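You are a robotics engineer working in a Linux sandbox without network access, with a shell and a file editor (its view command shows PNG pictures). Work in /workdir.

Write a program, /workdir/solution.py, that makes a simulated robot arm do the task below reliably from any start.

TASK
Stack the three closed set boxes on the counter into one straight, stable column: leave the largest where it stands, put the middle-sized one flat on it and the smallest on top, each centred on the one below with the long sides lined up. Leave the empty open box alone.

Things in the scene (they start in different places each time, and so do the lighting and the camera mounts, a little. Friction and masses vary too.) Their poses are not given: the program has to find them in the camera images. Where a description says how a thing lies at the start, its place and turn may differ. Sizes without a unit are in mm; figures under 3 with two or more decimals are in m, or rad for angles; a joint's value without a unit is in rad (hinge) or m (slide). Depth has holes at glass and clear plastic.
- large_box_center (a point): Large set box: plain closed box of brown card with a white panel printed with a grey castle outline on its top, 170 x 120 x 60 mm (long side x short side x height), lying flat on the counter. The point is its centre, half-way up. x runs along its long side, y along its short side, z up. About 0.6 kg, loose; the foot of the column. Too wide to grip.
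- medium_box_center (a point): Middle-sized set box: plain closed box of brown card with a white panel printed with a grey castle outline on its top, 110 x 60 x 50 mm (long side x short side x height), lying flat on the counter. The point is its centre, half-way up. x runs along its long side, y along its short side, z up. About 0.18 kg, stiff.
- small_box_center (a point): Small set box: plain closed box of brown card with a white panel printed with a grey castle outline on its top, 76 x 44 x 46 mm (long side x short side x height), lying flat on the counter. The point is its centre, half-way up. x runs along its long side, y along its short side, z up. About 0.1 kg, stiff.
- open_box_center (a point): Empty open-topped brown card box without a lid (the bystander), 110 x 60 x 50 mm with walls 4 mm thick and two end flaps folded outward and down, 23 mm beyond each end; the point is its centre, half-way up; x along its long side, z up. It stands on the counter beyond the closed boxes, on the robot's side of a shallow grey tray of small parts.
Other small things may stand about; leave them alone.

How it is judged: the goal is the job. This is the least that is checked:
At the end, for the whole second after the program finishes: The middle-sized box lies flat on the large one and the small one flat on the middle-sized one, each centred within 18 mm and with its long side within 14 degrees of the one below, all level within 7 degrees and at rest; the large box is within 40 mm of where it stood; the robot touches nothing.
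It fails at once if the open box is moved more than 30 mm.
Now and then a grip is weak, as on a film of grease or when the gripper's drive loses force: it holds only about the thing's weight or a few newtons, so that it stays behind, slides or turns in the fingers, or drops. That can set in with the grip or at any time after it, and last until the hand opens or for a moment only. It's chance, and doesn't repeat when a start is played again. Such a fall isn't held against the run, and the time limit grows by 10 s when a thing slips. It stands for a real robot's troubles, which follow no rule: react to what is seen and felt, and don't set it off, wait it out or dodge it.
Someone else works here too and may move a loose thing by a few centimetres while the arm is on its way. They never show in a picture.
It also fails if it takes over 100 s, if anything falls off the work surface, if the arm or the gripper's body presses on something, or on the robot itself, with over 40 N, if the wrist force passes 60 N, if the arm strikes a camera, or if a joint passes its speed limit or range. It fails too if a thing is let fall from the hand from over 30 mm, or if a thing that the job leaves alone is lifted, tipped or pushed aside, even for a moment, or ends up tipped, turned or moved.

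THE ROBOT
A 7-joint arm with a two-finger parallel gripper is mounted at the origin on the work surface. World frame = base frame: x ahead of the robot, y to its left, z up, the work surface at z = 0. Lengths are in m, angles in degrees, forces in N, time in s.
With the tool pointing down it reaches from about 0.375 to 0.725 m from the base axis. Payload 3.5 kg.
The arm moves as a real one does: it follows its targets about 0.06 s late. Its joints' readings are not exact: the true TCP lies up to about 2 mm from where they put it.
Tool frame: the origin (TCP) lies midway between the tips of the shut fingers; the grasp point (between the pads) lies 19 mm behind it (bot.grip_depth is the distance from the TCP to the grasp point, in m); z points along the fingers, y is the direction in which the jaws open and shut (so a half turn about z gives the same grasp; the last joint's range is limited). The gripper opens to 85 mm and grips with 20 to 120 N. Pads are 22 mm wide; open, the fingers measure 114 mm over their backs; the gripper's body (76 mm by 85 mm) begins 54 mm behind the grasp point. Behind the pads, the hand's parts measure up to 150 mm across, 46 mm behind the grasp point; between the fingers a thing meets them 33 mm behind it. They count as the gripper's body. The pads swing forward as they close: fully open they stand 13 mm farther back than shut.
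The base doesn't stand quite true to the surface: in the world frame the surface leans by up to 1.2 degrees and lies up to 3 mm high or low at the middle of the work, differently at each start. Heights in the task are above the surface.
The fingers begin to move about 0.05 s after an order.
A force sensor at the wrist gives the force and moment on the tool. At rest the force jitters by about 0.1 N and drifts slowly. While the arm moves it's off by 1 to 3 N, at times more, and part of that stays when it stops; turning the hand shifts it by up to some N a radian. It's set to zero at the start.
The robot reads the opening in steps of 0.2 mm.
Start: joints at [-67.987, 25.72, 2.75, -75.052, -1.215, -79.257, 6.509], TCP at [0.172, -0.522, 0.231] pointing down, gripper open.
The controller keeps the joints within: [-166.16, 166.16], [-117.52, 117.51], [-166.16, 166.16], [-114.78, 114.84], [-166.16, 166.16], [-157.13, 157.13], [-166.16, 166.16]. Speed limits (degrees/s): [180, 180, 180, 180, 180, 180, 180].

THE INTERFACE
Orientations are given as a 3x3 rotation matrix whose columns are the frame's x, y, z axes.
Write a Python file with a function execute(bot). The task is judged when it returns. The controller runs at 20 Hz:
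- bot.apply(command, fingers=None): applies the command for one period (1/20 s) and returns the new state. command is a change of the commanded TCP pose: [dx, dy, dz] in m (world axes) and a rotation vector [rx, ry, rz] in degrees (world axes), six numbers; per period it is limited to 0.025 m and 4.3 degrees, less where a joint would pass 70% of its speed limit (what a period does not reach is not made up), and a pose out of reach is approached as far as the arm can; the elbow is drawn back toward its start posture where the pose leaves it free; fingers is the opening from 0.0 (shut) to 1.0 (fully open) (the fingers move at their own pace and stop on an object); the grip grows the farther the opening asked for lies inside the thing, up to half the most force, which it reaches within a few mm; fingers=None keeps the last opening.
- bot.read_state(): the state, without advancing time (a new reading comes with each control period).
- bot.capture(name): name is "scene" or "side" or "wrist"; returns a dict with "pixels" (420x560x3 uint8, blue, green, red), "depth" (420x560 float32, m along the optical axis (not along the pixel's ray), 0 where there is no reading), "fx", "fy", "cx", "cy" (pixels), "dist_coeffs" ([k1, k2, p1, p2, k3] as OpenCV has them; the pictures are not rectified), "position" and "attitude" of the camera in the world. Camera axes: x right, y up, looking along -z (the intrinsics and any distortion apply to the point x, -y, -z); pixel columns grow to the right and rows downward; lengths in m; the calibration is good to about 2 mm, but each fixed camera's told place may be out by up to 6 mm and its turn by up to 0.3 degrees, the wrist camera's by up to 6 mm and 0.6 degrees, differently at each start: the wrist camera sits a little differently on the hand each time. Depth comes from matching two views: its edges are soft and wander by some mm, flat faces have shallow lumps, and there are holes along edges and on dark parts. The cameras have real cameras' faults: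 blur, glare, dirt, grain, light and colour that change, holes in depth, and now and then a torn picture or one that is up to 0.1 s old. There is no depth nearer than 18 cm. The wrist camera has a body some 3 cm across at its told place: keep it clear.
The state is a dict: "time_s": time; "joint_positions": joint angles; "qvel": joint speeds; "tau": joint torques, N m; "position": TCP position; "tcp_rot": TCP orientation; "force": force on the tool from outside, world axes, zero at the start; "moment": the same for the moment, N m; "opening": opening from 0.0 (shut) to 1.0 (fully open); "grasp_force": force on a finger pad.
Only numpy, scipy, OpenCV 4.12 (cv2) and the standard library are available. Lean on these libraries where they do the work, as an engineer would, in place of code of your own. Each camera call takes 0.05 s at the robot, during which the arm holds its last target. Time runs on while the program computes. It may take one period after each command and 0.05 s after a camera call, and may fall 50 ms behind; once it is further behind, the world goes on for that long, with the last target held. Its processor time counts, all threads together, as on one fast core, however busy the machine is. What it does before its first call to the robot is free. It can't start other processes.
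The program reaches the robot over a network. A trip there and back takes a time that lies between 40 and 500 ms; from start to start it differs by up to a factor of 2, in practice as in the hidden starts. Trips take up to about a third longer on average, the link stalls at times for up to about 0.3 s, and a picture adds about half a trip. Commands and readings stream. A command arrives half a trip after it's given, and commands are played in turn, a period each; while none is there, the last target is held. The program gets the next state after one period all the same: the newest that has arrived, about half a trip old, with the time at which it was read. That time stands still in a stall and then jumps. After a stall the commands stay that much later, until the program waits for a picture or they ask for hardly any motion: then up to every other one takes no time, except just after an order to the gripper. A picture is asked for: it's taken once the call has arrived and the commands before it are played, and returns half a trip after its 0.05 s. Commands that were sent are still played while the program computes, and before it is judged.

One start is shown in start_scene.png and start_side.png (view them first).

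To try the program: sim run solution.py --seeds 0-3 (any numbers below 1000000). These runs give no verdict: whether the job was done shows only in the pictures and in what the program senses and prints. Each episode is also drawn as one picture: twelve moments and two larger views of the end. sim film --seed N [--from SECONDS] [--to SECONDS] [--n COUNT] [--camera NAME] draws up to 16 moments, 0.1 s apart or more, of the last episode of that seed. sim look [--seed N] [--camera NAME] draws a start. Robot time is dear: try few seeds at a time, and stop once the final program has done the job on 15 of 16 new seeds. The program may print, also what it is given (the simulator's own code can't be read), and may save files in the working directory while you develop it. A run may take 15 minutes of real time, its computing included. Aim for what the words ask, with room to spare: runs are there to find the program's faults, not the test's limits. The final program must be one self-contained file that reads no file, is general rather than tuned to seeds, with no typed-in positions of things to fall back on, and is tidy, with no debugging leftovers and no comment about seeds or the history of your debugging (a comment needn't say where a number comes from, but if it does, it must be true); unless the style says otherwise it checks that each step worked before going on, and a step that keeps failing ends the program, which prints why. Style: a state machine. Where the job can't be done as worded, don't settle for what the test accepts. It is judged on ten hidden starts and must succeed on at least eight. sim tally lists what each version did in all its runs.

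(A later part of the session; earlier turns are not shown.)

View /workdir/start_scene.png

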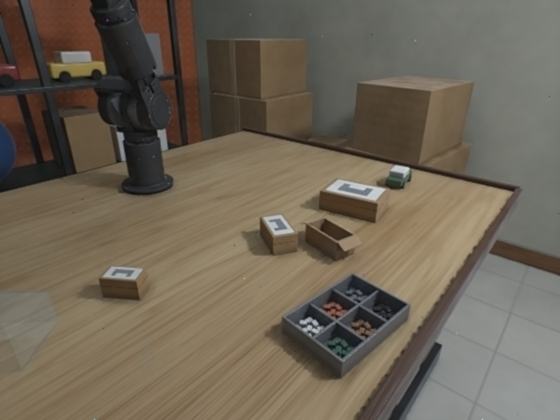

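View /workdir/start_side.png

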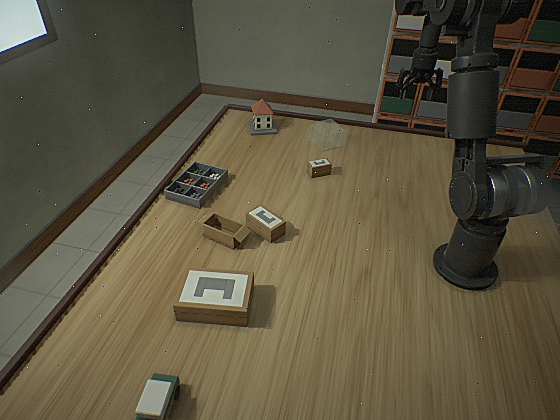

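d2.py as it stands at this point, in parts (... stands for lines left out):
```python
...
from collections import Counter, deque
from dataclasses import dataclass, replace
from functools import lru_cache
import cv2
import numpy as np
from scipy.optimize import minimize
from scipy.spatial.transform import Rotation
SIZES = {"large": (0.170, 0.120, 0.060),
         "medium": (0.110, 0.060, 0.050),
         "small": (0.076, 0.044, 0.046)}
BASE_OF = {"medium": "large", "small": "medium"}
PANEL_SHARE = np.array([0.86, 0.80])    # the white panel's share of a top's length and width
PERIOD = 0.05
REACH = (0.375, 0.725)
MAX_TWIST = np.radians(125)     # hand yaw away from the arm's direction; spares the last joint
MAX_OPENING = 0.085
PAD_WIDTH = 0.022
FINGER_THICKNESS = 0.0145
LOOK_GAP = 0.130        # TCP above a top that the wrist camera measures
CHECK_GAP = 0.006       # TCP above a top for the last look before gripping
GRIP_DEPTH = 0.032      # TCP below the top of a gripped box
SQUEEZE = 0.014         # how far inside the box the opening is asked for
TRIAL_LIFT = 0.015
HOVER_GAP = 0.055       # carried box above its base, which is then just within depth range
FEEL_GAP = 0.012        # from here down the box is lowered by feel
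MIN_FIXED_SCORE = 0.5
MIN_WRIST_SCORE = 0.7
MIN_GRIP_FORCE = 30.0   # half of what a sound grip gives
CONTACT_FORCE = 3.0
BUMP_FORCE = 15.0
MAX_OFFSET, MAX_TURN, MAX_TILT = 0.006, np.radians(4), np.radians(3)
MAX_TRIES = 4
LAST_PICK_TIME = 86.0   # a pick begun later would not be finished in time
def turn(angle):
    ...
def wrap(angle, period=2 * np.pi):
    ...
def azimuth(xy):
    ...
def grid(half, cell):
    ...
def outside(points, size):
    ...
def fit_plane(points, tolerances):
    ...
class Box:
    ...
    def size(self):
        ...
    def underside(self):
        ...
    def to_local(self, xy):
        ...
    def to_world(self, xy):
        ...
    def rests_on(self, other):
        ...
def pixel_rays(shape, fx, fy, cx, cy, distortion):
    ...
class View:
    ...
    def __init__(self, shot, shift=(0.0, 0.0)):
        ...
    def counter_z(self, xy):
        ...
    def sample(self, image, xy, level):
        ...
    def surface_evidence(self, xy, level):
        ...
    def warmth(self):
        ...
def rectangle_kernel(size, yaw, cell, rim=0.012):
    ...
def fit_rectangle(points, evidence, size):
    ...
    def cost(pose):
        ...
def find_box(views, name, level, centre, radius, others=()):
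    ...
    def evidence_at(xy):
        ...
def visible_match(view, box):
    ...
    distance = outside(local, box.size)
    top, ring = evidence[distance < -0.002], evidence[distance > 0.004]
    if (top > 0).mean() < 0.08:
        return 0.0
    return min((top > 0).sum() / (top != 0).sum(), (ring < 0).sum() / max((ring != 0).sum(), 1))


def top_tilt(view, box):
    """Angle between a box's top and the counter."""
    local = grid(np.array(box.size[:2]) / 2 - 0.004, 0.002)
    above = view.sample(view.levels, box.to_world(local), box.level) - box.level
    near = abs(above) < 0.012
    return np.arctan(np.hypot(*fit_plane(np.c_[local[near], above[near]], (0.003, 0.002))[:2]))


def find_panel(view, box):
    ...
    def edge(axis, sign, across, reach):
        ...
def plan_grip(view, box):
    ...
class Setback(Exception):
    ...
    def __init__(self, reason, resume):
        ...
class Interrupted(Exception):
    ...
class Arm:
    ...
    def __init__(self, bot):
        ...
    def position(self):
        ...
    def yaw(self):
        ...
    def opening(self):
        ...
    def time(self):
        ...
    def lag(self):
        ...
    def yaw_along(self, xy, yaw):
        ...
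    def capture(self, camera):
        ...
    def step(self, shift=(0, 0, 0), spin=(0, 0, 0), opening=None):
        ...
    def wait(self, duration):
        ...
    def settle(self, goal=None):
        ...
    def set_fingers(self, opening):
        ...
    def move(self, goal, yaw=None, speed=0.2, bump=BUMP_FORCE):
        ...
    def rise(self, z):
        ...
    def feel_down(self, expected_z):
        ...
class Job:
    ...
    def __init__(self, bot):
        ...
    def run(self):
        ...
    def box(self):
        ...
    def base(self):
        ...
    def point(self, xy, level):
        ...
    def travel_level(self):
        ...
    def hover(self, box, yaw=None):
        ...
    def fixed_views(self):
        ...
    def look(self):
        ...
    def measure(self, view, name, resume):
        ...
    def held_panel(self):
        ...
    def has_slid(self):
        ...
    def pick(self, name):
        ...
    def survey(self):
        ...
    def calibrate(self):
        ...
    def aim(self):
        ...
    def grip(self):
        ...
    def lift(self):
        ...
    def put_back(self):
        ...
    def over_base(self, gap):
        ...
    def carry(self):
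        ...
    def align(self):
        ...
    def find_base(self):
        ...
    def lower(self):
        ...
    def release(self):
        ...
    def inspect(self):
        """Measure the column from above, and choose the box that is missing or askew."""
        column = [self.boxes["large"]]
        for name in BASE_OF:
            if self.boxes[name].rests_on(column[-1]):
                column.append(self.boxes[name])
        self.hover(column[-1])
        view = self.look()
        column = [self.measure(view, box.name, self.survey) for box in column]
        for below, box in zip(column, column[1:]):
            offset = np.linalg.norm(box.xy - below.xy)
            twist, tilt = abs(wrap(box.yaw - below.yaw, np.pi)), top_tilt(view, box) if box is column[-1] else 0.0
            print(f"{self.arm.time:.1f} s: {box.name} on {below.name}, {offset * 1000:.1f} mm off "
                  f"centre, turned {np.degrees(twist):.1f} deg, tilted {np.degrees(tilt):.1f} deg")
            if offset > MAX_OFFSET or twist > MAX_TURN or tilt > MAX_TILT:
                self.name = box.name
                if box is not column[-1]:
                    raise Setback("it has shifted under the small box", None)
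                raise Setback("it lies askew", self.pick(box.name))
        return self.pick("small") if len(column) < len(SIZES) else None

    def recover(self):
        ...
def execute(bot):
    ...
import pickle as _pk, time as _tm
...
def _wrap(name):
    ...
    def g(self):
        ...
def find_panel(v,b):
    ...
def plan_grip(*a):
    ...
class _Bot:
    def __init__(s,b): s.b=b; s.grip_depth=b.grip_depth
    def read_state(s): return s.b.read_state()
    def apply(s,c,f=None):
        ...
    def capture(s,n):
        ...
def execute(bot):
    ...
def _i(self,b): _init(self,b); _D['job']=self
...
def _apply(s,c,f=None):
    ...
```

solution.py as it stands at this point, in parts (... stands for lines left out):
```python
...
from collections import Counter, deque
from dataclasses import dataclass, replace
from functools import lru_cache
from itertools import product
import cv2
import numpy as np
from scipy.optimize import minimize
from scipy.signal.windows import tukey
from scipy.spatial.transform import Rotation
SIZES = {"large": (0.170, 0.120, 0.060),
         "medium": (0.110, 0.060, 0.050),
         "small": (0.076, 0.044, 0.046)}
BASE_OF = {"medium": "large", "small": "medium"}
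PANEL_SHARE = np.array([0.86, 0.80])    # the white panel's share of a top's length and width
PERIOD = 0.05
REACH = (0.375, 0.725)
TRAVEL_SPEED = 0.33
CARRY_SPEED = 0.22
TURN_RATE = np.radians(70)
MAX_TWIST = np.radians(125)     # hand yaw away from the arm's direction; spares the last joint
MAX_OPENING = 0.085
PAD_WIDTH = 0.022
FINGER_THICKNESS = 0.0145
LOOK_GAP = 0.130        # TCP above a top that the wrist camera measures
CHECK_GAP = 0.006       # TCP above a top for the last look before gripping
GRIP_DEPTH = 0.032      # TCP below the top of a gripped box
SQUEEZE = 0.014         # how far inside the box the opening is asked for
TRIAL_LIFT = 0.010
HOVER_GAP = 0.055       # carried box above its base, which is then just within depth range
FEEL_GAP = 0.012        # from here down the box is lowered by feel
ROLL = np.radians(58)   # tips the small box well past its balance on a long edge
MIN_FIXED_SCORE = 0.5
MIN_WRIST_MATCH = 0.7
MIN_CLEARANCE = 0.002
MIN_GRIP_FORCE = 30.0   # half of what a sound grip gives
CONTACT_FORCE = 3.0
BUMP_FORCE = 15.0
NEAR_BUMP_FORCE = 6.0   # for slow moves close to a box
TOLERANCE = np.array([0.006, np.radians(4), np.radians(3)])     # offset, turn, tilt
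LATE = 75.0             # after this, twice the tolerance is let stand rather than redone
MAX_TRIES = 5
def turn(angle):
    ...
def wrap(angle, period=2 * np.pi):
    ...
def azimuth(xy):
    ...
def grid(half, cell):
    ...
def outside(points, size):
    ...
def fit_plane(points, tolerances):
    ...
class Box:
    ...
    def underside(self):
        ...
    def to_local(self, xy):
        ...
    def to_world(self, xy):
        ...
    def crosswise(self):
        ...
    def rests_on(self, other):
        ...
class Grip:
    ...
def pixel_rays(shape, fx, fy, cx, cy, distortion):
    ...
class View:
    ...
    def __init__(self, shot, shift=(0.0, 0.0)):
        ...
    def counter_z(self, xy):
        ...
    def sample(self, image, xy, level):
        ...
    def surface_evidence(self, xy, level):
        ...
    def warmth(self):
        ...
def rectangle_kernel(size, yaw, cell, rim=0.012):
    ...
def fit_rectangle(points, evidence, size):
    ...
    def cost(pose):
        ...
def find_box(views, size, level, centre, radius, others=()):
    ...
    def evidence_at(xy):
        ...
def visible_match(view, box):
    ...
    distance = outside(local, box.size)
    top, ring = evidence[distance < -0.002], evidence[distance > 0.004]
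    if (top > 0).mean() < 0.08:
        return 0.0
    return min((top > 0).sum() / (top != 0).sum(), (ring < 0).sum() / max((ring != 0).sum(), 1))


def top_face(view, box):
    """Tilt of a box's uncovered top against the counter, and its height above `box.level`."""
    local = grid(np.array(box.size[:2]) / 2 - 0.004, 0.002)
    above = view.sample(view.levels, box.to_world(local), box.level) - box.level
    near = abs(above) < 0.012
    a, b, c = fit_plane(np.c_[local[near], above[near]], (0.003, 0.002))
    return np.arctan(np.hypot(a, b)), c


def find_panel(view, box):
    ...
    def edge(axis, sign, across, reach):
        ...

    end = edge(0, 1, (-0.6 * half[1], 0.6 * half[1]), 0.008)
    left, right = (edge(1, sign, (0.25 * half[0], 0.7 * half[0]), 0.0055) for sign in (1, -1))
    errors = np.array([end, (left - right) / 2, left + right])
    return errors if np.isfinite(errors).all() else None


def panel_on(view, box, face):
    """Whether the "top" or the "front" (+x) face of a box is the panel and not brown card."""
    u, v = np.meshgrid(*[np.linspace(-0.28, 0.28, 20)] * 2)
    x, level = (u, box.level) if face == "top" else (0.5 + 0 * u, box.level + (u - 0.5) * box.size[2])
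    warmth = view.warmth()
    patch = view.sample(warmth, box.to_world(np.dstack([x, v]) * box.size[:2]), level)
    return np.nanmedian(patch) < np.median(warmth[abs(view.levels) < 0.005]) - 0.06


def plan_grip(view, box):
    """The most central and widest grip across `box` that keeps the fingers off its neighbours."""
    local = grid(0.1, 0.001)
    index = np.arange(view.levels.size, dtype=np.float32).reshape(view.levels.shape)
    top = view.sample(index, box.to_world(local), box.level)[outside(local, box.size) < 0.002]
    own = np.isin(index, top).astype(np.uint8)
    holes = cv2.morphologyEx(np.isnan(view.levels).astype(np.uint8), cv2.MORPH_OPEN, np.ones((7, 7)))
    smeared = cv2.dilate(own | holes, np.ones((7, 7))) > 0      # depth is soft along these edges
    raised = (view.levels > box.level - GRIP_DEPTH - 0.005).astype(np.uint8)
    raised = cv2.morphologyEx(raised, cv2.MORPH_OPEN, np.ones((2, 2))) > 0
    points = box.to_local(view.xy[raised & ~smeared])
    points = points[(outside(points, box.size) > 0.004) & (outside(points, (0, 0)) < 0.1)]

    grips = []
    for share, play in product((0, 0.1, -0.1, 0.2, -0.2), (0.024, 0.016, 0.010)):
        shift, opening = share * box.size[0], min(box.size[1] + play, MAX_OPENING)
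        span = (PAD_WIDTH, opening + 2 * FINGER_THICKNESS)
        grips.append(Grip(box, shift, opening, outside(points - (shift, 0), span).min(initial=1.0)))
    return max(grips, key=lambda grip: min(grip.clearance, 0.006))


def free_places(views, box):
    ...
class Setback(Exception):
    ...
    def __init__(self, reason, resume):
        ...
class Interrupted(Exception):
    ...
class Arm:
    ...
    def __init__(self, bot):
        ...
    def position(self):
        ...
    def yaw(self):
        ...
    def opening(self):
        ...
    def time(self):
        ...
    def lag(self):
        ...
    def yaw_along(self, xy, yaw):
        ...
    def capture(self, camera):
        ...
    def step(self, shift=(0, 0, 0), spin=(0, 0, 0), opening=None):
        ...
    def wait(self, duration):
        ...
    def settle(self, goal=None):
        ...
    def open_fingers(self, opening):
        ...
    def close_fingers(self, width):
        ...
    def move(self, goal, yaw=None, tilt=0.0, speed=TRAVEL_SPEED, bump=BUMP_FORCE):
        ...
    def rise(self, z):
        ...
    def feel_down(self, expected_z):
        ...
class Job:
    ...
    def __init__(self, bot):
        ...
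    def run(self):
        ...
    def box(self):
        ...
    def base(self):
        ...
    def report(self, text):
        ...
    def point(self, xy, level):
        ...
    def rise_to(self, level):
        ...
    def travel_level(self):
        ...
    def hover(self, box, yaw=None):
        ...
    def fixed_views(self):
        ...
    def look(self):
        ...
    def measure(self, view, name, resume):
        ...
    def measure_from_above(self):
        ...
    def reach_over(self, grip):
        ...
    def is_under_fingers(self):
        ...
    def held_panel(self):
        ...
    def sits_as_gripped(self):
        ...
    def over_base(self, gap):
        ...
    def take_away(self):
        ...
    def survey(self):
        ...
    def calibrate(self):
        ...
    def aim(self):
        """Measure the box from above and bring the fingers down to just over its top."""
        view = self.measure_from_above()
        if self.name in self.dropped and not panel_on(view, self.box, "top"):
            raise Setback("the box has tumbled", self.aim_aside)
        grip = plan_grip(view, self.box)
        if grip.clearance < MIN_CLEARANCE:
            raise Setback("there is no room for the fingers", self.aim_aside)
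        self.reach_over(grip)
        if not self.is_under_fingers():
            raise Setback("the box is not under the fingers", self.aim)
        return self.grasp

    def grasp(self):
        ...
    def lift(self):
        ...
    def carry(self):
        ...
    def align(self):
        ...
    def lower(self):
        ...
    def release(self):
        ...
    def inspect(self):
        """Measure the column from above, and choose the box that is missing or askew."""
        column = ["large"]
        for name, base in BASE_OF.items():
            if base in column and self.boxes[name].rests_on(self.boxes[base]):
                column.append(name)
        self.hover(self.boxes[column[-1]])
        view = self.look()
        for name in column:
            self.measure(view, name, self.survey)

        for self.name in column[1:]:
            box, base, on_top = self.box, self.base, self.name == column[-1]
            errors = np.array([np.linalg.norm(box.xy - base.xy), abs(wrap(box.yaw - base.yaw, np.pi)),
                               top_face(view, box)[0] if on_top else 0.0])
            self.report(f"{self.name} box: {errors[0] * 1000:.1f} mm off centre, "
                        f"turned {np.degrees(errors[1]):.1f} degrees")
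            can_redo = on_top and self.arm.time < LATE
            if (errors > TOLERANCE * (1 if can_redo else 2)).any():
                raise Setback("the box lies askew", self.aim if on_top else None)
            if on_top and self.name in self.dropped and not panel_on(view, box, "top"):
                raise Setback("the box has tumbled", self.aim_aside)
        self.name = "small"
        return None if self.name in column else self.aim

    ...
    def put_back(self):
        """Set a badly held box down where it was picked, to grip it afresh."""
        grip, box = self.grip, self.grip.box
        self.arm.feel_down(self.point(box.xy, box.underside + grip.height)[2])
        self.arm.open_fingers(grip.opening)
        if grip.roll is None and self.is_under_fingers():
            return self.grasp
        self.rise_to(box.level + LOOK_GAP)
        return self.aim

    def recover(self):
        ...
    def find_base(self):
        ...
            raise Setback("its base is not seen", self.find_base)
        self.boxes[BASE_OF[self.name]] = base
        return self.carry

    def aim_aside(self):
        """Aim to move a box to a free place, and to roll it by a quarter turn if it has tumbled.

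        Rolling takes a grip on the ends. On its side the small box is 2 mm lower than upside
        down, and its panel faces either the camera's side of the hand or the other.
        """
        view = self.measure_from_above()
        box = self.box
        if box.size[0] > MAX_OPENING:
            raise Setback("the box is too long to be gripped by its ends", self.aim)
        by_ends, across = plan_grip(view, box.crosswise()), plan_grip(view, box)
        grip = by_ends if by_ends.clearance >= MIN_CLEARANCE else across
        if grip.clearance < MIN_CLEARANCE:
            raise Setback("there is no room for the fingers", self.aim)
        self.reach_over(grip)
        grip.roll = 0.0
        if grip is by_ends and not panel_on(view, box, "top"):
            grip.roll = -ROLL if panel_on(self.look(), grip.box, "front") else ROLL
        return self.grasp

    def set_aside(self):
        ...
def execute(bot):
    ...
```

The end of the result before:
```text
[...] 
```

```bash
cd /workdir; python - <<'E'
s=open('solution.py').read()
def rep(a,b):
    global s
    assert s.count(a)==1,a
    s=s.replace(a,b)
rep('''def top_face(view, box):
    """Tilt of a box's uncovered top against the counter, and its height above `box.level`."""''','''def top_tilt(view, box):
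    """Angle between a box's uncovered top and the counter."""''')
rep('''    a, b, c = fit_plane(np.c_[local[near], above[near]], (0.003, 0.002))
    return np.arctan(np.hypot(a, b)), c''','''    slope = fit_plane(np.c_[local[near], above[near]], (0.003, 0.002))[:2]
    return np.arctan(np.linalg.norm(slope))''')
rep("top_face(view, box)[0]","top_tilt(view, box)")
rep('''        Rolling takes a grip on the ends. On its side the small box is 2 mm lower than upside
        down, and its panel faces either the camera's side of the hand or the other.
''','''        Rolling takes a grip on the ends. It brings up the face toward the wrist camera if that
        is the panel, else the opposite one; a box that lies upside down is rolled twice.
''')
open('solution.py','w').write(s)
E
mk(){ (cat solution.py devtail.py inject.py; echo "WHICH='$1';DIST=$2") > $3; }
mk small 0.2 d2.py; sim run d2.py --seeds 8,9
```

```text
seed 8: stopped at 120.01 s: out of time (120.01 s, 0.78 s of it while the program computed)
  peaks (forces smoothed over 0.04 s; joint_speed as a share of its limit): {'wrist_N': 9.59, 'joint_speed': 0.49}; upsets: ['medium_box was moved 16 mm at 3.0 s']
  printed:
     28.0 s  medium box: 1.0 mm off centre, turned 0.0 degrees
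     36.0 s  lift (small box): the box slides in the fingers
    forced drop 46.2583 [0.44229822 0.22136015 0.18434319]
     46.9 s  carry (small box): the box slipped out of the fingers
     52.1 s  medium box: 1.4 mm off centre, turned 0.1 degrees
     54.1 s  aim (small box): the box has tumbled
     61.6 s  lift (small box): the grip is weak
     70.2 s  aim (small box): the box has tumbled
     93.3 s  aim (small box): the box has tumbled
    115.5 s  aim (small box): the box has tumbled
    data/r_1799216546001.pkl lag 0.31 shift [-0.00012851 -0.0010524 ]
    survey@0.0 calibrate@0.5 aim@9.5 grasp@11.8 lift@14.8 carry@15.9 align@19.4 lower@19.7 release@25.6 inspect@27.7 aim@28.0 grasp@32.0 lift@35.0 put_back@36.0 grasp@40.9 lift@42.8 carry@44.0 recover@46.9 survey@49.9 inspect@50.7 aim@52.1 aim_aside@54.1 grasp@57.1 lift@60.8 put_back@61.6 aim@67.5 aim_aside@70.2 grasp@73.1 lift@77.0 set_aside@77.7 aim@91.8 aim_aside@93.3 grasp@96.2 lift@100.0 set_aside@100.9 aim@115.1 aim_aside@115.5 grasp@119.6
    PLAN 1000,0,84 ai:-0.3,1.0,0.9 gr:-0.3,0.9,0.7 li:-0.3,1.0,0.7 lo:-0.1,0.8,0.8 lo:-0.0,0.8,0.8 PLAN 84,0,68 ai:-0.7,1.3,1.2 gr:-1.1,0.7,1.1 li:2.6,-0.6,-2.0 pu:-1.4,0.7,1.4 gr:-1.1,0.7,1.4 li:-1.1,0.6,1.4 PLAN 1000,0,85 PLAN 1000,0,68 PLAN 1000,0,85 PLAN 1000,0,68 PLAN 1000,0,85 PLAN 1000,0,68 PLAN 33,0,85 PLAN 79,0,68
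seed 9: ran (83.63 s, 0.89 s of it while the program computed)
  peaks (forces smoothed over 0.04 s; joint_speed as a share of its limit): {'wrist_N': 11.78, 'joint_speed': 0.39}; upsets: ['medium_box was moved 22 mm at 3.5 s']
  printed:
     28.0 s  medium box: 1.1 mm off centre, turned 0.0 degrees
    forced drop 39.0583 [ 0.55585749 -0.18813364  0.18355997]
     39.6 s  carry (small box): the box slipped out of the fingers
     44.3 s  medium box: 1.2 mm off centre, turned 0.8 degrees
     45.9 s  aim (small box): there is no room for the fingers
     82.1 s  medium box: 2.0 mm off centre, turned 0.0 degrees
     82.1 s  small box: 0.5 mm off centre, turned 0.0 degrees
     82.1 s  the column stands
    data/r_1799216505201.pkl lag 0.25 shift [-0.00270211  0.00301591]
    survey@0.0 calibrate@0.3 aim@9.1 grasp@11.2 lift@14.0 carry@15.0 align@20.2 lower@20.5 release@25.6 inspect@27.7 aim@28.0 grasp@32.6 lift@35.3 carry@36.3 recover@39.6 survey@42.4 inspect@43.1 aim@44.3 aim_aside@45.9 grasp@48.5 lift@52.1 set_aside@53.0 aim@65.5 grasp@67.6 lift@70.5 carry@71.6 align@74.9 lower@75.2 release@79.8 inspect@81.9
    PLAN 1000,0,84 ai:-0.6,0.7,1.1 gr:-0.8,0.1,1.0 li:-0.9,0.1,1.0 lo:-0.5,0.6,0.8 lo:-0.5,0.6,0.8 PLAN 88,0,68 ai:-0.9,0.7,1.3 gr:-1.2,0.3,1.2 li:-1.1,0.2,1.2 PLAN -1,-15,54 PLAN 15,0,85 PLAN -1,-15,54 PLAN 43,0,68 ai:-1.2,0.7,1.2 gr:-1.7,0.7,1.1 li:-1.6,0.6,1.1 lo:-1.4,0.3,1.1 lo:-1.2,0.5,1.1
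seed 8 drawn, picture: /workdir/pics/film_18_8.png
seed 9 drawn, picture: /workdir/pics/film_18_9.png
2 run
```

```bash
cd /workdir; sim film --seed 8 --from 76 --to 92 --n 16 --camera side; python - <<'E'
import pickle,cv2,numpy as np
L=pickle.load(open('data/r_1799216546001.pkl','rb'))
ims=[]
for t,n,c,s in L['shots']:
    if t=='aim_aside' and n=='wrist':
        im=c['pixels'].copy(); cv2.putText(im,'%.1f'%s['time_s'],(5,20),0,.7,(0,255,0),2); ims.append(im)
while len(ims)%4: ims.append(ims[0]*0)
cv2.imwrite('v0.png',np.vstack([np.hstack(ims[i:i+4]) for i in range(0,len(ims),4)]))
for t,c,f,s in L['log'][::8]:
    if 77<s['time_s']<92: print(t,round(s['time_s'],1),s['position'].round(3),s['joint_positions'].round(0),s['tcp_rot'][:,2].round(2),s['force'].round(1),round(s['opening']*85))
E
```

View /workdir/v0.png

View /workdir/pics/part_2_8.png

```text
picture: /workdir/pics/part_2_8.png
lift 77.4 [0.497 0.231 0.018] [ 29.  39.   2. -91.  -2. -52. -75.] [-0.01 -0.01 -1.  ] [ 5.   6.8 -1.7] 74
set_aside 77.8 [0.498 0.232 0.027] [ 29.  38.   2. -90.  -1. -52. -76.] [-0.01 -0.   -1.  ] [ 4.8  6.4 -1.1] 74
set_aside 78.2 [0.498 0.232 0.03 ] [ 29.  38.   2. -90.  -1. -53. -76.] [-0.01 -0.   -1.  ] [ 4.7  6.7 -1.6] 74
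set_aside 78.6 [0.498 0.232 0.094] [ 30.  33.   2. -87.  -1. -61. -76.] [-0. -0. -1.] [ 5.   6.1 -1.4] 74
set_aside 79.0 [0.498 0.232 0.174] [ 29.  28.   2. -81.  -1. -71. -76.] [-0. -0. -1.] [ 5.3  6.4 -0.4] 74
set_aside 79.4 [0.498 0.232 0.194] [ 29.  27.   2. -79.  -1. -74. -76.] [-0.01 -0.   -1.  ] [ 4.7  6.7 -1.1] 74
set_aside 79.8 [0.498 0.231 0.194] [ 29.  27.   2. -79.  -1. -74. -76.] [-0.   -0.01 -1.  ] [ 4.5  6.5 -1.3] 74
set_aside 80.2 [0.494 0.238 0.196] [ 37.  27.   0. -81. -11. -74. -69.] [ 0.08 -0.15 -0.98] [ 4.6  6.4 -0.8] 74
set_aside 80.6 [0.483 0.254 0.195] [ 51.  31.  -3. -83. -26. -76. -57.] [ 0.24 -0.41 -0.88] [ 4.   8.  -2.1] 74
set_aside 81.0 [0.473 0.265 0.193] [ 61.  39.  -6. -83. -37. -83. -50.] [ 0.36 -0.63 -0.69] [ 4.1  7.5 -2.5] 74
set_aside 81.4 [0.468 0.271 0.193] [ 65.  45.  -9. -82. -42. -88. -47.] [ 0.42 -0.73 -0.54] [ 3.9  7.5 -3.7] 74
set_aside 81.8 [0.468 0.27  0.194] [ 66.  46. -10. -82. -42. -88. -48.] [ 0.42 -0.74 -0.53] [ 4.   7.3 -3.9] 74
set_aside 82.2 [0.468 0.271 0.179] [ 66.  47. -10. -82. -42. -87. -47.] [ 0.42 -0.74 -0.53] [ 3.8  7.5 -3. ] 74
set_aside 82.6 [0.468 0.269 0.105] [ 66.  53. -10. -84. -41. -81. -42.] [ 0.42 -0.74 -0.53] [ 4.   6.4 -3.8] 74
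set_aside 83.0 [0.467 0.27  0.061] [ 66.  57. -10. -84. -41. -78. -39.] [ 0.42 -0.74 -0.53] [ 3.9  7.  -3.7] 74
set_aside 83.4 [0.467 0.27  0.061] [ 67.  57. -11. -84. -40. -78. -39.] [ 0.42 -0.74 -0.53] [ 4.   7.4 -3.4] 74
set_aside 83.8 [0.468 0.27  0.051] [ 67.  58. -11. -83. -40. -77. -39.] [ 0.42 -0.74 -0.53] [ 4.   7.8 -3.8] 74
set_aside 84.2 [0.468 0.271 0.042] [ 67.  60. -11. -83. -40. -76. -38.] [ 0.42 -0.74 -0.53] [ 3.9  7.5 -3.6] 74
set_aside 84.6 [0.468 0.271 0.042] [ 67.  60. -12. -83. -40. -76. -38.] [ 0.42 -0.74 -0.53] [ 3.9  7.5 -3.8] 74
set_aside 85.0 [0.468 0.271 0.04 ] [ 68.  60. -12. -83. -39. -76. -38.] [ 0.42 -0.74 -0.53] [ 4.   7.4 -3.6] 74
set_aside 85.4 [0.468 0.271 0.037] [ 68.  60. -12. -83. -39. -76. -38.] [ 0.42 -0.74 -0.53] [ 4.1  7.2 -3.8] 74
set_aside 85.8 [0.468 0.271 0.034] [ 68.  61. -13. -83. -39. -75. -38.] [ 0.42 -0.74 -0.53] [ 4.   7.5 -3.7] 74
set_aside 86.2 [0.468 0.271 0.032] [ 68.  61. -13. -83. -39. -75. -38.] [ 0.42 -0.74 -0.53] [ 3.8  7.4 -3.4] 74
set_aside 86.6 [0.468 0.271 0.031] [ 68.  61. -13. -83. -39. -75. -38.] [ 0.42 -0.74 -0.53] [1.4 8.3 3.5] 74
set_aside 87.0 [0.468 0.271 0.03 ] [ 68.  61. -13. -83. -38. -75. -38.] [ 0.42 -0.74 -0.53] [ 3.7  7.  -3.4] 81
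set_aside 87.4 [0.468 0.271 0.03 ] [ 68.  61. -13. -83. -38. -75. -38.] [ 0.42 -0.74 -0.53] [ 3.9  7.2 -3. ] 85
set_aside 87.8 [0.466 0.273 0.033] [ 68.  61. -13. -82. -38. -76. -39.] [ 0.42 -0.74 -0.53] [ 4.3  7.2 -3. ] 85
set_aside 88.2 [0.444 0.312 0.058] [ 71.  60. -12. -78. -37. -82. -40.] [ 0.42 -0.74 -0.53] [ 3.9  7.2 -3.2] 85
set_aside 88.6 [0.442 0.315 0.061] [ 71.  60. -12. -77. -36. -82. -40.] [ 0.42 -0.74 -0.53] [ 4.2  7.2 -3.1] 85
set_aside 89.0 [0.443 0.316 0.065] [ 71.  60. -12. -76. -36. -83. -39.] [ 0.41 -0.74 -0.53] [ 4.1  7.6 -3.1] 85
set_aside 89.3 [0.446 0.309 0.082] [ 68.  61. -13. -70. -31. -89. -32.] [ 0.31 -0.77 -0.55] [ 4.5  6.5 -1.7] 85
set_aside 89.7 [0.451 0.299 0.107] [ 64.  59. -14. -63. -23. -94. -20.] [ 0.15 -0.74 -0.65] [ 6.1  4.9 -1.1] 85
set_aside 90.2 [0.457 0.29  0.14 ] [ 58.  51. -14. -63. -13. -92.  -8.] [ 0.02 -0.57 -0.82] [ 5.8  4.7 -0.5] 85
set_aside 90.6 [0.463 0.279 0.169] [ 51.  40. -15. -69.  -3. -84.  -0.] [-0.03 -0.29 -0.96] [7.4 2.9 0.3] 85
set_aside 91.0 [0.469 0.268 0.193] [ 45.  31. -14. -76.   6. -75.   1.] [-0.01 -0.03 -1.  ] [ 6.5  1.4 -0.2] 85
set_aside 91.4 [0.467 0.271 0.193] [ 43.  29. -12. -77.   6. -74.   1.] [-0.01 -0.   -1.  ] [ 6.3  1.7 -0.2] 85
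```

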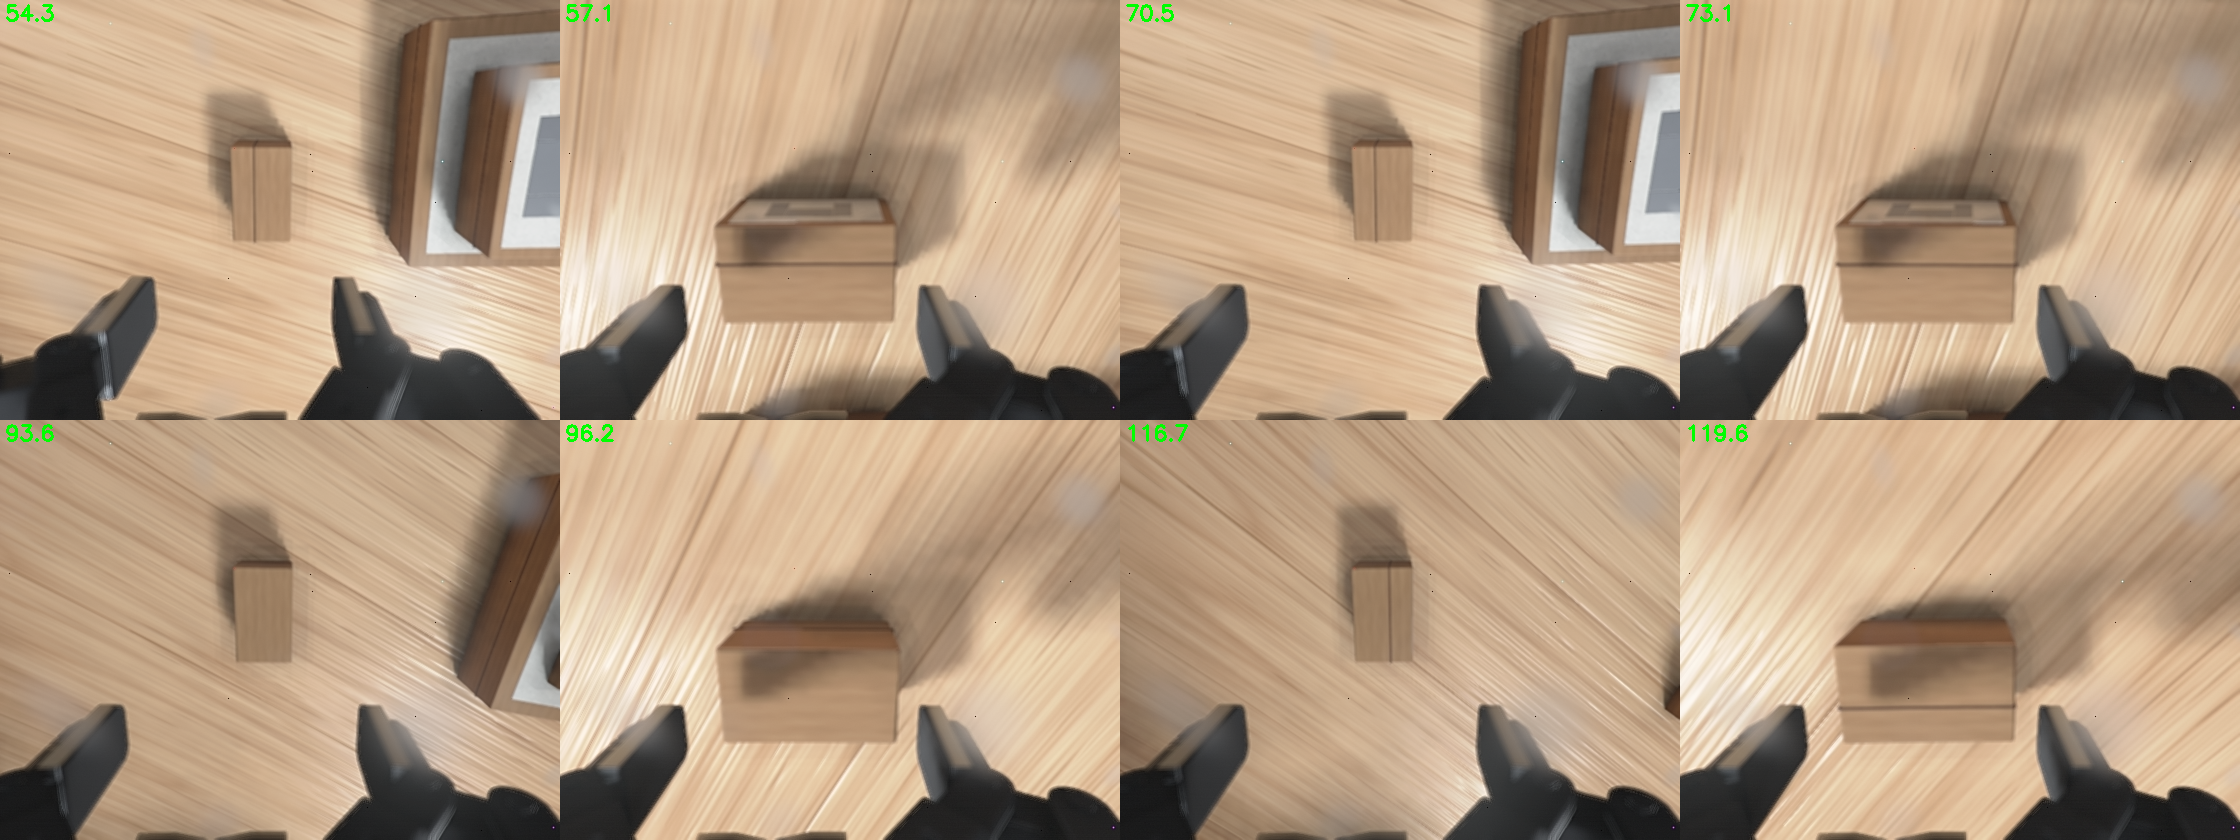

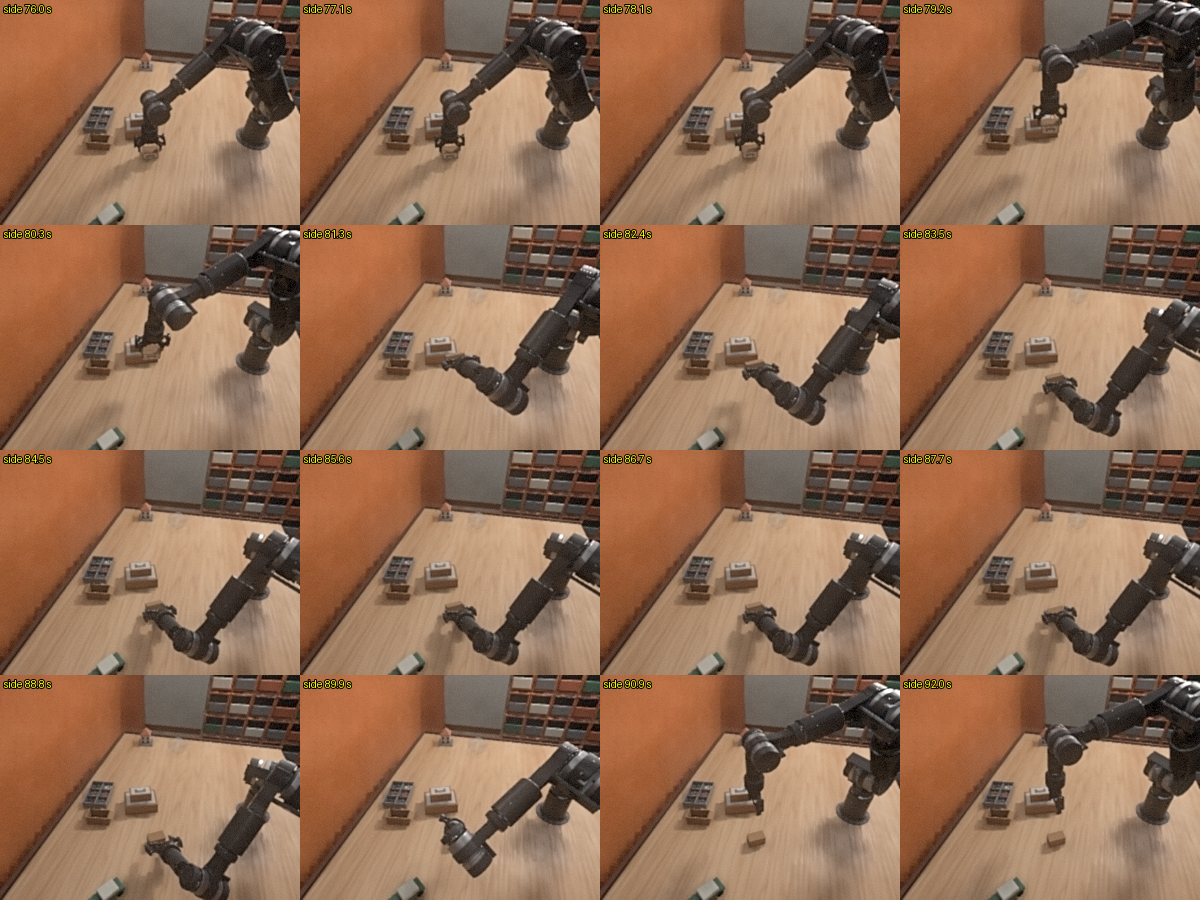

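```bash
cd /workdir; python - <<'E'
from solution import *
import pickle,glob
for f in sorted(glob.glob('data/r_*.pkl')):
  L=pickle.load(open(f,'rb'))
  for t,n,c,s in L['shots']:
    if n=='wrist' and t in('aim','aim_aside') and s['position'][2]<.07:
        v=View(c); w=v.warmth(); yaw=azimuth(s['tcp_rot'][:,0])
        lev=s['position'][2]-v.counter_z(s['position'][:2])-.006
        sz=SIZES['medium'] if lev>.0485 else SIZES['small']
        if t=='aim_aside': sz=(.044,.076,.046)
        b=Box(sz,s['position'][:2],yaw,sz[2]); u,vv=np.meshgrid(*[np.linspace(-0.28, 0.28, 20)] * 2)
        top=np.nanmedian(v.sample(w,b.to_world(np.dstack([u,vv])*sz[:2]),b.level)); fr=np.nanmedian(v.sample(w,b.to_world(np.dstack([.5+0*u,vv])*sz[:2]),b.level+(u-.5)*sz[2]))
        print(f[-9:],t,round(s['time_s'],1),'top %.3f front %.3f table %.3f'%(top,fr,np.median(w[abs(v.levels)<.005])))
E
```

```text
50631.pkl aim 14.7 top -0.054 front 0.131 table 0.097
50631.pkl aim 35.6 top -0.051 front 0.195 table 0.098
58759.pkl aim 14.9 top -0.038 front 0.102 table 0.112
58759.pkl aim 40.4 top -0.036 front 0.114 table 0.110
63953.pkl aim 14.1 top -0.056 front 0.124 table 0.071
63953.pkl aim 40.1 top -0.056 front 0.024 table 0.069
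87814.pkl aim 15.4 top -0.004 front 0.174 table 0.136
87814.pkl aim 25.9 top -0.004 front 0.174 table 0.136
87814.pkl aim 50.9 top -0.004 front 0.222 table 0.135
80715.pkl aim 15.2 top -0.109 front 0.000 table 0.047
80715.pkl aim 29.9 top -0.109 front 0.045 table 0.054
80715.pkl aim 50.5 top -0.104 front 0.050 table 0.041
72753.pkl aim 13.8 top -0.023 front 0.133 table 0.114
72753.pkl aim 35.2 top -0.016 front 0.203 table 0.117
72753.pkl aim 51.2 top 0.152 front 0.214 table 0.112
72753.pkl aim 54.8 top 0.151 front 0.215 table 0.112
72753.pkl aim 58.4 top 0.153 front 0.214 table 0.112
72753.pkl aim 62.0 top 0.152 front 0.214 table 0.112
72273.pkl aim 14.2 top -0.038 front 0.065 table 0.108
72273.pkl aim 37.4 top -0.033 front 0.135 table 0.103
72273.pkl aim 53.1 top 0.113 front 0.158 table 0.097
72273.pkl aim 56.5 top 0.113 front 0.161 table 0.097
72273.pkl aim 60.2 top 0.113 front 0.165 table 0.095
72273.pkl aim 63.5 top 0.113 front 0.166 table 0.096
57874.pkl aim 14.8 top -0.011 front 0.145 table 0.122
57874.pkl aim 49.8 top -0.013 front 0.186 table 0.116
57874.pkl aim 62.1 top -0.021 front 0.185 table 0.115
57874.pkl aim 74.2 top -0.022 front 0.187 table 0.115
05201.pkl aim 11.2 top -0.036 front 0.064 table 0.108
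05201.pkl aim 32.6 top -0.029 front 0.137 table 0.103
05201.pkl aim 67.6 top -0.032 front 0.116 table 0.105
46001.pkl aim 11.8 top -0.024 front 0.134 table 0.114
46001.pkl aim 32.0 top -0.012 front 0.211 table 0.117
46001.pkl aim_aside 57.1 top 0.150 front 0.099 table 0.113
46001.pkl aim_aside 73.1 top 0.150 front 0.108 table 0.114
46001.pkl aim_aside 96.2 top 0.151 front 0.217 table 0.113
46001.pkl aim_aside 119.6 top 0.151 front 0.236 table 0.116
```

```bash
cd /workdir; python - <<'E'
s=open('solution.py').read()
def rep(a,b):
    global s
    assert s.count(a)==1,a
    s=s.replace(a,b)
a=s.index('def panel_on'); b=s.index('def plan_grip')
s=s[:a]+'''def face_warmth(view, box):
    """Warmth of the middle of a box's top, of its front (+x) face, and of the counter."""
    u, v = np.meshgrid(*[np.linspace(-0.28, 0.28, 20)] * 2)
    warmth = view.warmth()
    top = view.sample(warmth, box.to_world(np.dstack([u, v]) * box.size[:2]), box.level)
    front = view.sample(warmth, box.to_world(np.dstack([np.full_like(u, 0.5), v]) * box.size[:2]),
                        box.level + (u - 0.5) * box.size[2])
    return np.nanmedian(top), np.nanmedian(front), np.median(warmth[abs(view.levels) < 0.005])


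def is_upright(view, box):
    top, _, counter = face_warmth(view, box)
    return top < counter - 0.06


def panel_in_front(view, box):
    """Whether a tumbled box shows its panel at the front, where the counter's glow tints it."""
    card, front, _ = face_warmth(view, box)
    return front < card - 0.015


'''+s[b:]
s=s.replace('panel_on(view, self.box, "top")','is_upright(view, self.box)').replace('panel_on(view, box, "top")','is_upright(view, box)').replace('panel_on(self.look(), grip.box, "front")','panel_in_front(self.look(), grip.box)')
rep("if grip.roll is None and self.is_under_fingers():","if grip.roll is not None or self.is_under_fingers():")
assert 'panel_on' not in s
open('solution.py','w').write(s)
E
cat > shiftbase.py <<'E'

# ---- pretend the base was moved
_c=Job.carry; _S=set()
def carry(self):
    if self.name not in _S:
        _S.add(self.name); b=self.base; sg=1 if self.name=='medium' else -1
        b.xy=b.xy+turn(self.arm.yaw_along(b.xy,b.yaw))@(sg*0.04,0.02)
    return _c(self)
Job.carry=carry
E
mk(){ (cat solution.py devtail.py inject.py; echo "WHICH='$1';DIST=$2") > $3; }
mk small 0.2 d2.py; cat solution.py devtail.py shiftbase.py > d3.py; mk medium 0.17 d4.py; sim run d2.py --seeds 8; sim run d3.py --seeds 11;  sim run d4.py --seeds 12,13
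```

```text
seed 8: ran (81.25 s, 0.88 s of it while the program computed)
  peaks (forces smoothed over 0.04 s; joint_speed as a share of its limit): {'wrist_N': 11.9, 'joint_speed': 0.47}; upsets: ['medium_box was moved 16 mm at 2.9 s']
  printed:
     27.7 s  medium box: 1.7 mm off centre, turned 0.0 degrees
     35.7 s  lift (small box): the box slides in the fingers
     43.8 s  lift (small box): the grip is weak
    forced drop 53.1917 [0.45163223 0.2103601  0.18430761]
     53.9 s  carry (small box): the box slipped out of the fingers
     59.2 s  medium box: 2.2 mm off centre, turned 0.4 degrees
     79.8 s  medium box: 2.9 mm off centre, turned 0.9 degrees
     79.8 s  small box: 1.6 mm off centre, turned 1.1 degrees
     79.8 s  the column stands
    data/r_1799216736175.pkl lag 0.30 shift [-0.00037978 -0.00048487]
    survey@0.0 calibrate@0.5 aim@9.2 grasp@11.8 lift@14.8 carry@15.9 align@19.4 lower@19.7 release@25.3 inspect@27.4 aim@27.7 grasp@31.7 lift@34.6 put_back@35.7 grasp@40.7 lift@42.7 put_back@43.8 grasp@47.8 lift@49.7 carry@50.9 recover@53.9 survey@56.9 inspect@57.7 aim@59.2 grasp@63.3 lift@66.3 carry@67.5 align@71.0 lower@71.3 release@77.2 inspect@79.4
    PLAN 1000,0,84 ai:-0.7,1.6,0.9 gr:-0.6,1.5,0.7 li:-0.7,1.5,0.7 lo:-0.5,1.3,0.8 lo:-0.5,1.4,0.8 PLAN 67,0,68 ai:-0.8,0.9,1.2 gr:-1.2,1.2,1.1 li:2.6,-0.0,-2.0 pu:-1.1,1.2,1.4 gr:-0.9,1.3,1.4 li:-0.8,1.3,1.4 pu:-0.8,1.3,1.2 gr:-0.5,1.2,1.2 li:-0.4,1.2,1.2 PLAN 14,0,68 ai:-0.1,1.3,1.3 gr:-0.2,1.1,1.1 li:-0.1,1.1,1.0 lo:0.2,1.2,1.1 lo:0.2,1.4,1.3
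seed 8 drawn, picture: /workdir/pics/film_19_8.png
1 run
seed 11: ran (53.74 s, 0.39 s of it while the program computed)
  peaks (forces smoothed over 0.04 s; joint_speed as a share of its limit): {'wrist_N': 10.42, 'joint_speed': 0.38}
  printed:
     19.4 s  align (medium box): the large box is not where it was
     28.7 s  medium box: 1.1 mm off centre, turned 0.9 degrees
     52.2 s  medium box: 1.4 mm off centre, turned 0.8 degrees
     52.2 s  small box: 1.4 mm off centre, turned 0.4 degrees
     52.2 s  the column stands
    data/r_1799216834026.pkl lag 0.27 shift [0.0030436  0.00318446]
    survey@0.0 calibrate@0.4 aim@9.3 grasp@11.4 lift@14.3 carry@15.4 align@19.1 find_base@19.4 carry@19.9 align@21.0 lower@21.2 release@26.4 inspect@28.4 aim@28.7 grasp@33.6 lift@36.9 carry@38.0 align@42.5 lower@44.3 release@49.8 inspect@52.0
    PLAN 84,0,84 ai:0.3,1.5,0.9 gr:0.3,1.7,0.8 li:0.3,1.7,0.8 lo:0.4,1.5,0.9 lo:0.2,1.4,0.9 PLAN 86,0,68 ai:-0.1,2.0,1.3 gr:0.4,1.6,1.0 li:0.3,1.6,1.0 lo:0.2,1.5,1.2 lo:-0.1,1.5,1.4
seed 11 drawn, picture: /workdir/pics/film_20_11.png
1 run
seed 12: ran (30.29 s, 0.66 s of it while the program computed)
  peaks (forces smoothed over 0.04 s; joint_speed as a share of its limit): {'wrist_N': 15.81, 'joint_speed': 0.4}
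  printed:
    forced drop 19.9917 [ 0.45304091 -0.15616636  0.14301151]
     20.6 s  carry (medium box): the box slipped out of the fingers
     26.7 s  aim (medium box): the box has tumbled
     27.0 s  aim_aside (medium box): the box is too long to be gripped by its ends
     27.2 s  aim (medium box): the box has tumbled
     27.5 s  aim_aside (medium box): the box is too long to be gripped by its ends
     27.7 s  aim (medium box): the box has tumbled
     27.9 s  aim_aside (medium box): the box is too long to be gripped by its ends
     28.2 s  aim (medium box): the box has tumbled
     28.5 s  aim_aside (medium box): the box is too long to be gripped by its ends
     28.8 s  aim (medium box): the box has tumbled
     28.8 s  stopped with the column unfinished: the box has tumbled
    data/r_1799216890592.pkl lag 0.28 shift [-0.00402484 -0.00019784]
    survey@0.0 calibrate@0.5 aim@10.0 grasp@12.2 lift@15.0 carry@16.2 recover@20.6 survey@23.2 aim@24.0 aim_aside@26.7 aim@27.0 aim_aside@27.2 aim@27.5 aim_aside@27.7 aim@27.9 aim_aside@28.2 aim@28.5
    PLAN 1000,0,84 ai:-0.9,-0.6,0.8 gr:-1.1,-0.6,0.6 li:-1.0,-0.8,0.4
seed 13: ran (29.04 s, 1.31 s of it while the program computed)
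  peaks (forces smoothed over 0.04 s; joint_speed as a share of its limit): {'wrist_N': 18.27, 'joint_speed': 0.41}; upsets: ['medium_box was moved 32 mm at 3.1 s']
  printed:
    forced drop 18.7917 [ 0.57957726 -0.02887268  0.137897  ]
     19.4 s  carry (medium box): the box slipped out of the fingers
     23.9 s  survey (medium box): the medium box is not seen lying flat
     24.8 s  survey (medium box): the medium box is not seen lying flat
     25.6 s  survey (medium box): the medium box is not seen lying flat
     26.5 s  survey (medium box): the medium box is not seen lying flat
     27.4 s  survey (medium box): the medium box is not seen lying flat
     27.4 s  stopped with the column unfinished: the medium box is not seen lying flat
    data/r_1799216891165.pkl lag 0.25 shift [-0.00259058  0.0042738 ]
    survey@0.0 calibrate@0.3 aim@9.6 grasp@11.6 lift@14.6 carry@15.7 recover@19.4 survey@23.0 survey@23.9 survey@24.8 survey@25.6 survey@26.5
    PLAN 60,0,84 ai:0.3,1.0,0.9 gr:0.5,0.8,0.8 li:0.5,0.7,0.7
seed 12 drawn, picture: /workdir/pics/film_22_12.png
seed 13 drawn, picture: /workdir/pics/film_22_13.png
2 run
```

View /workdir/pics/film_22_12.png

View /workdir/pics/film_22_13.png

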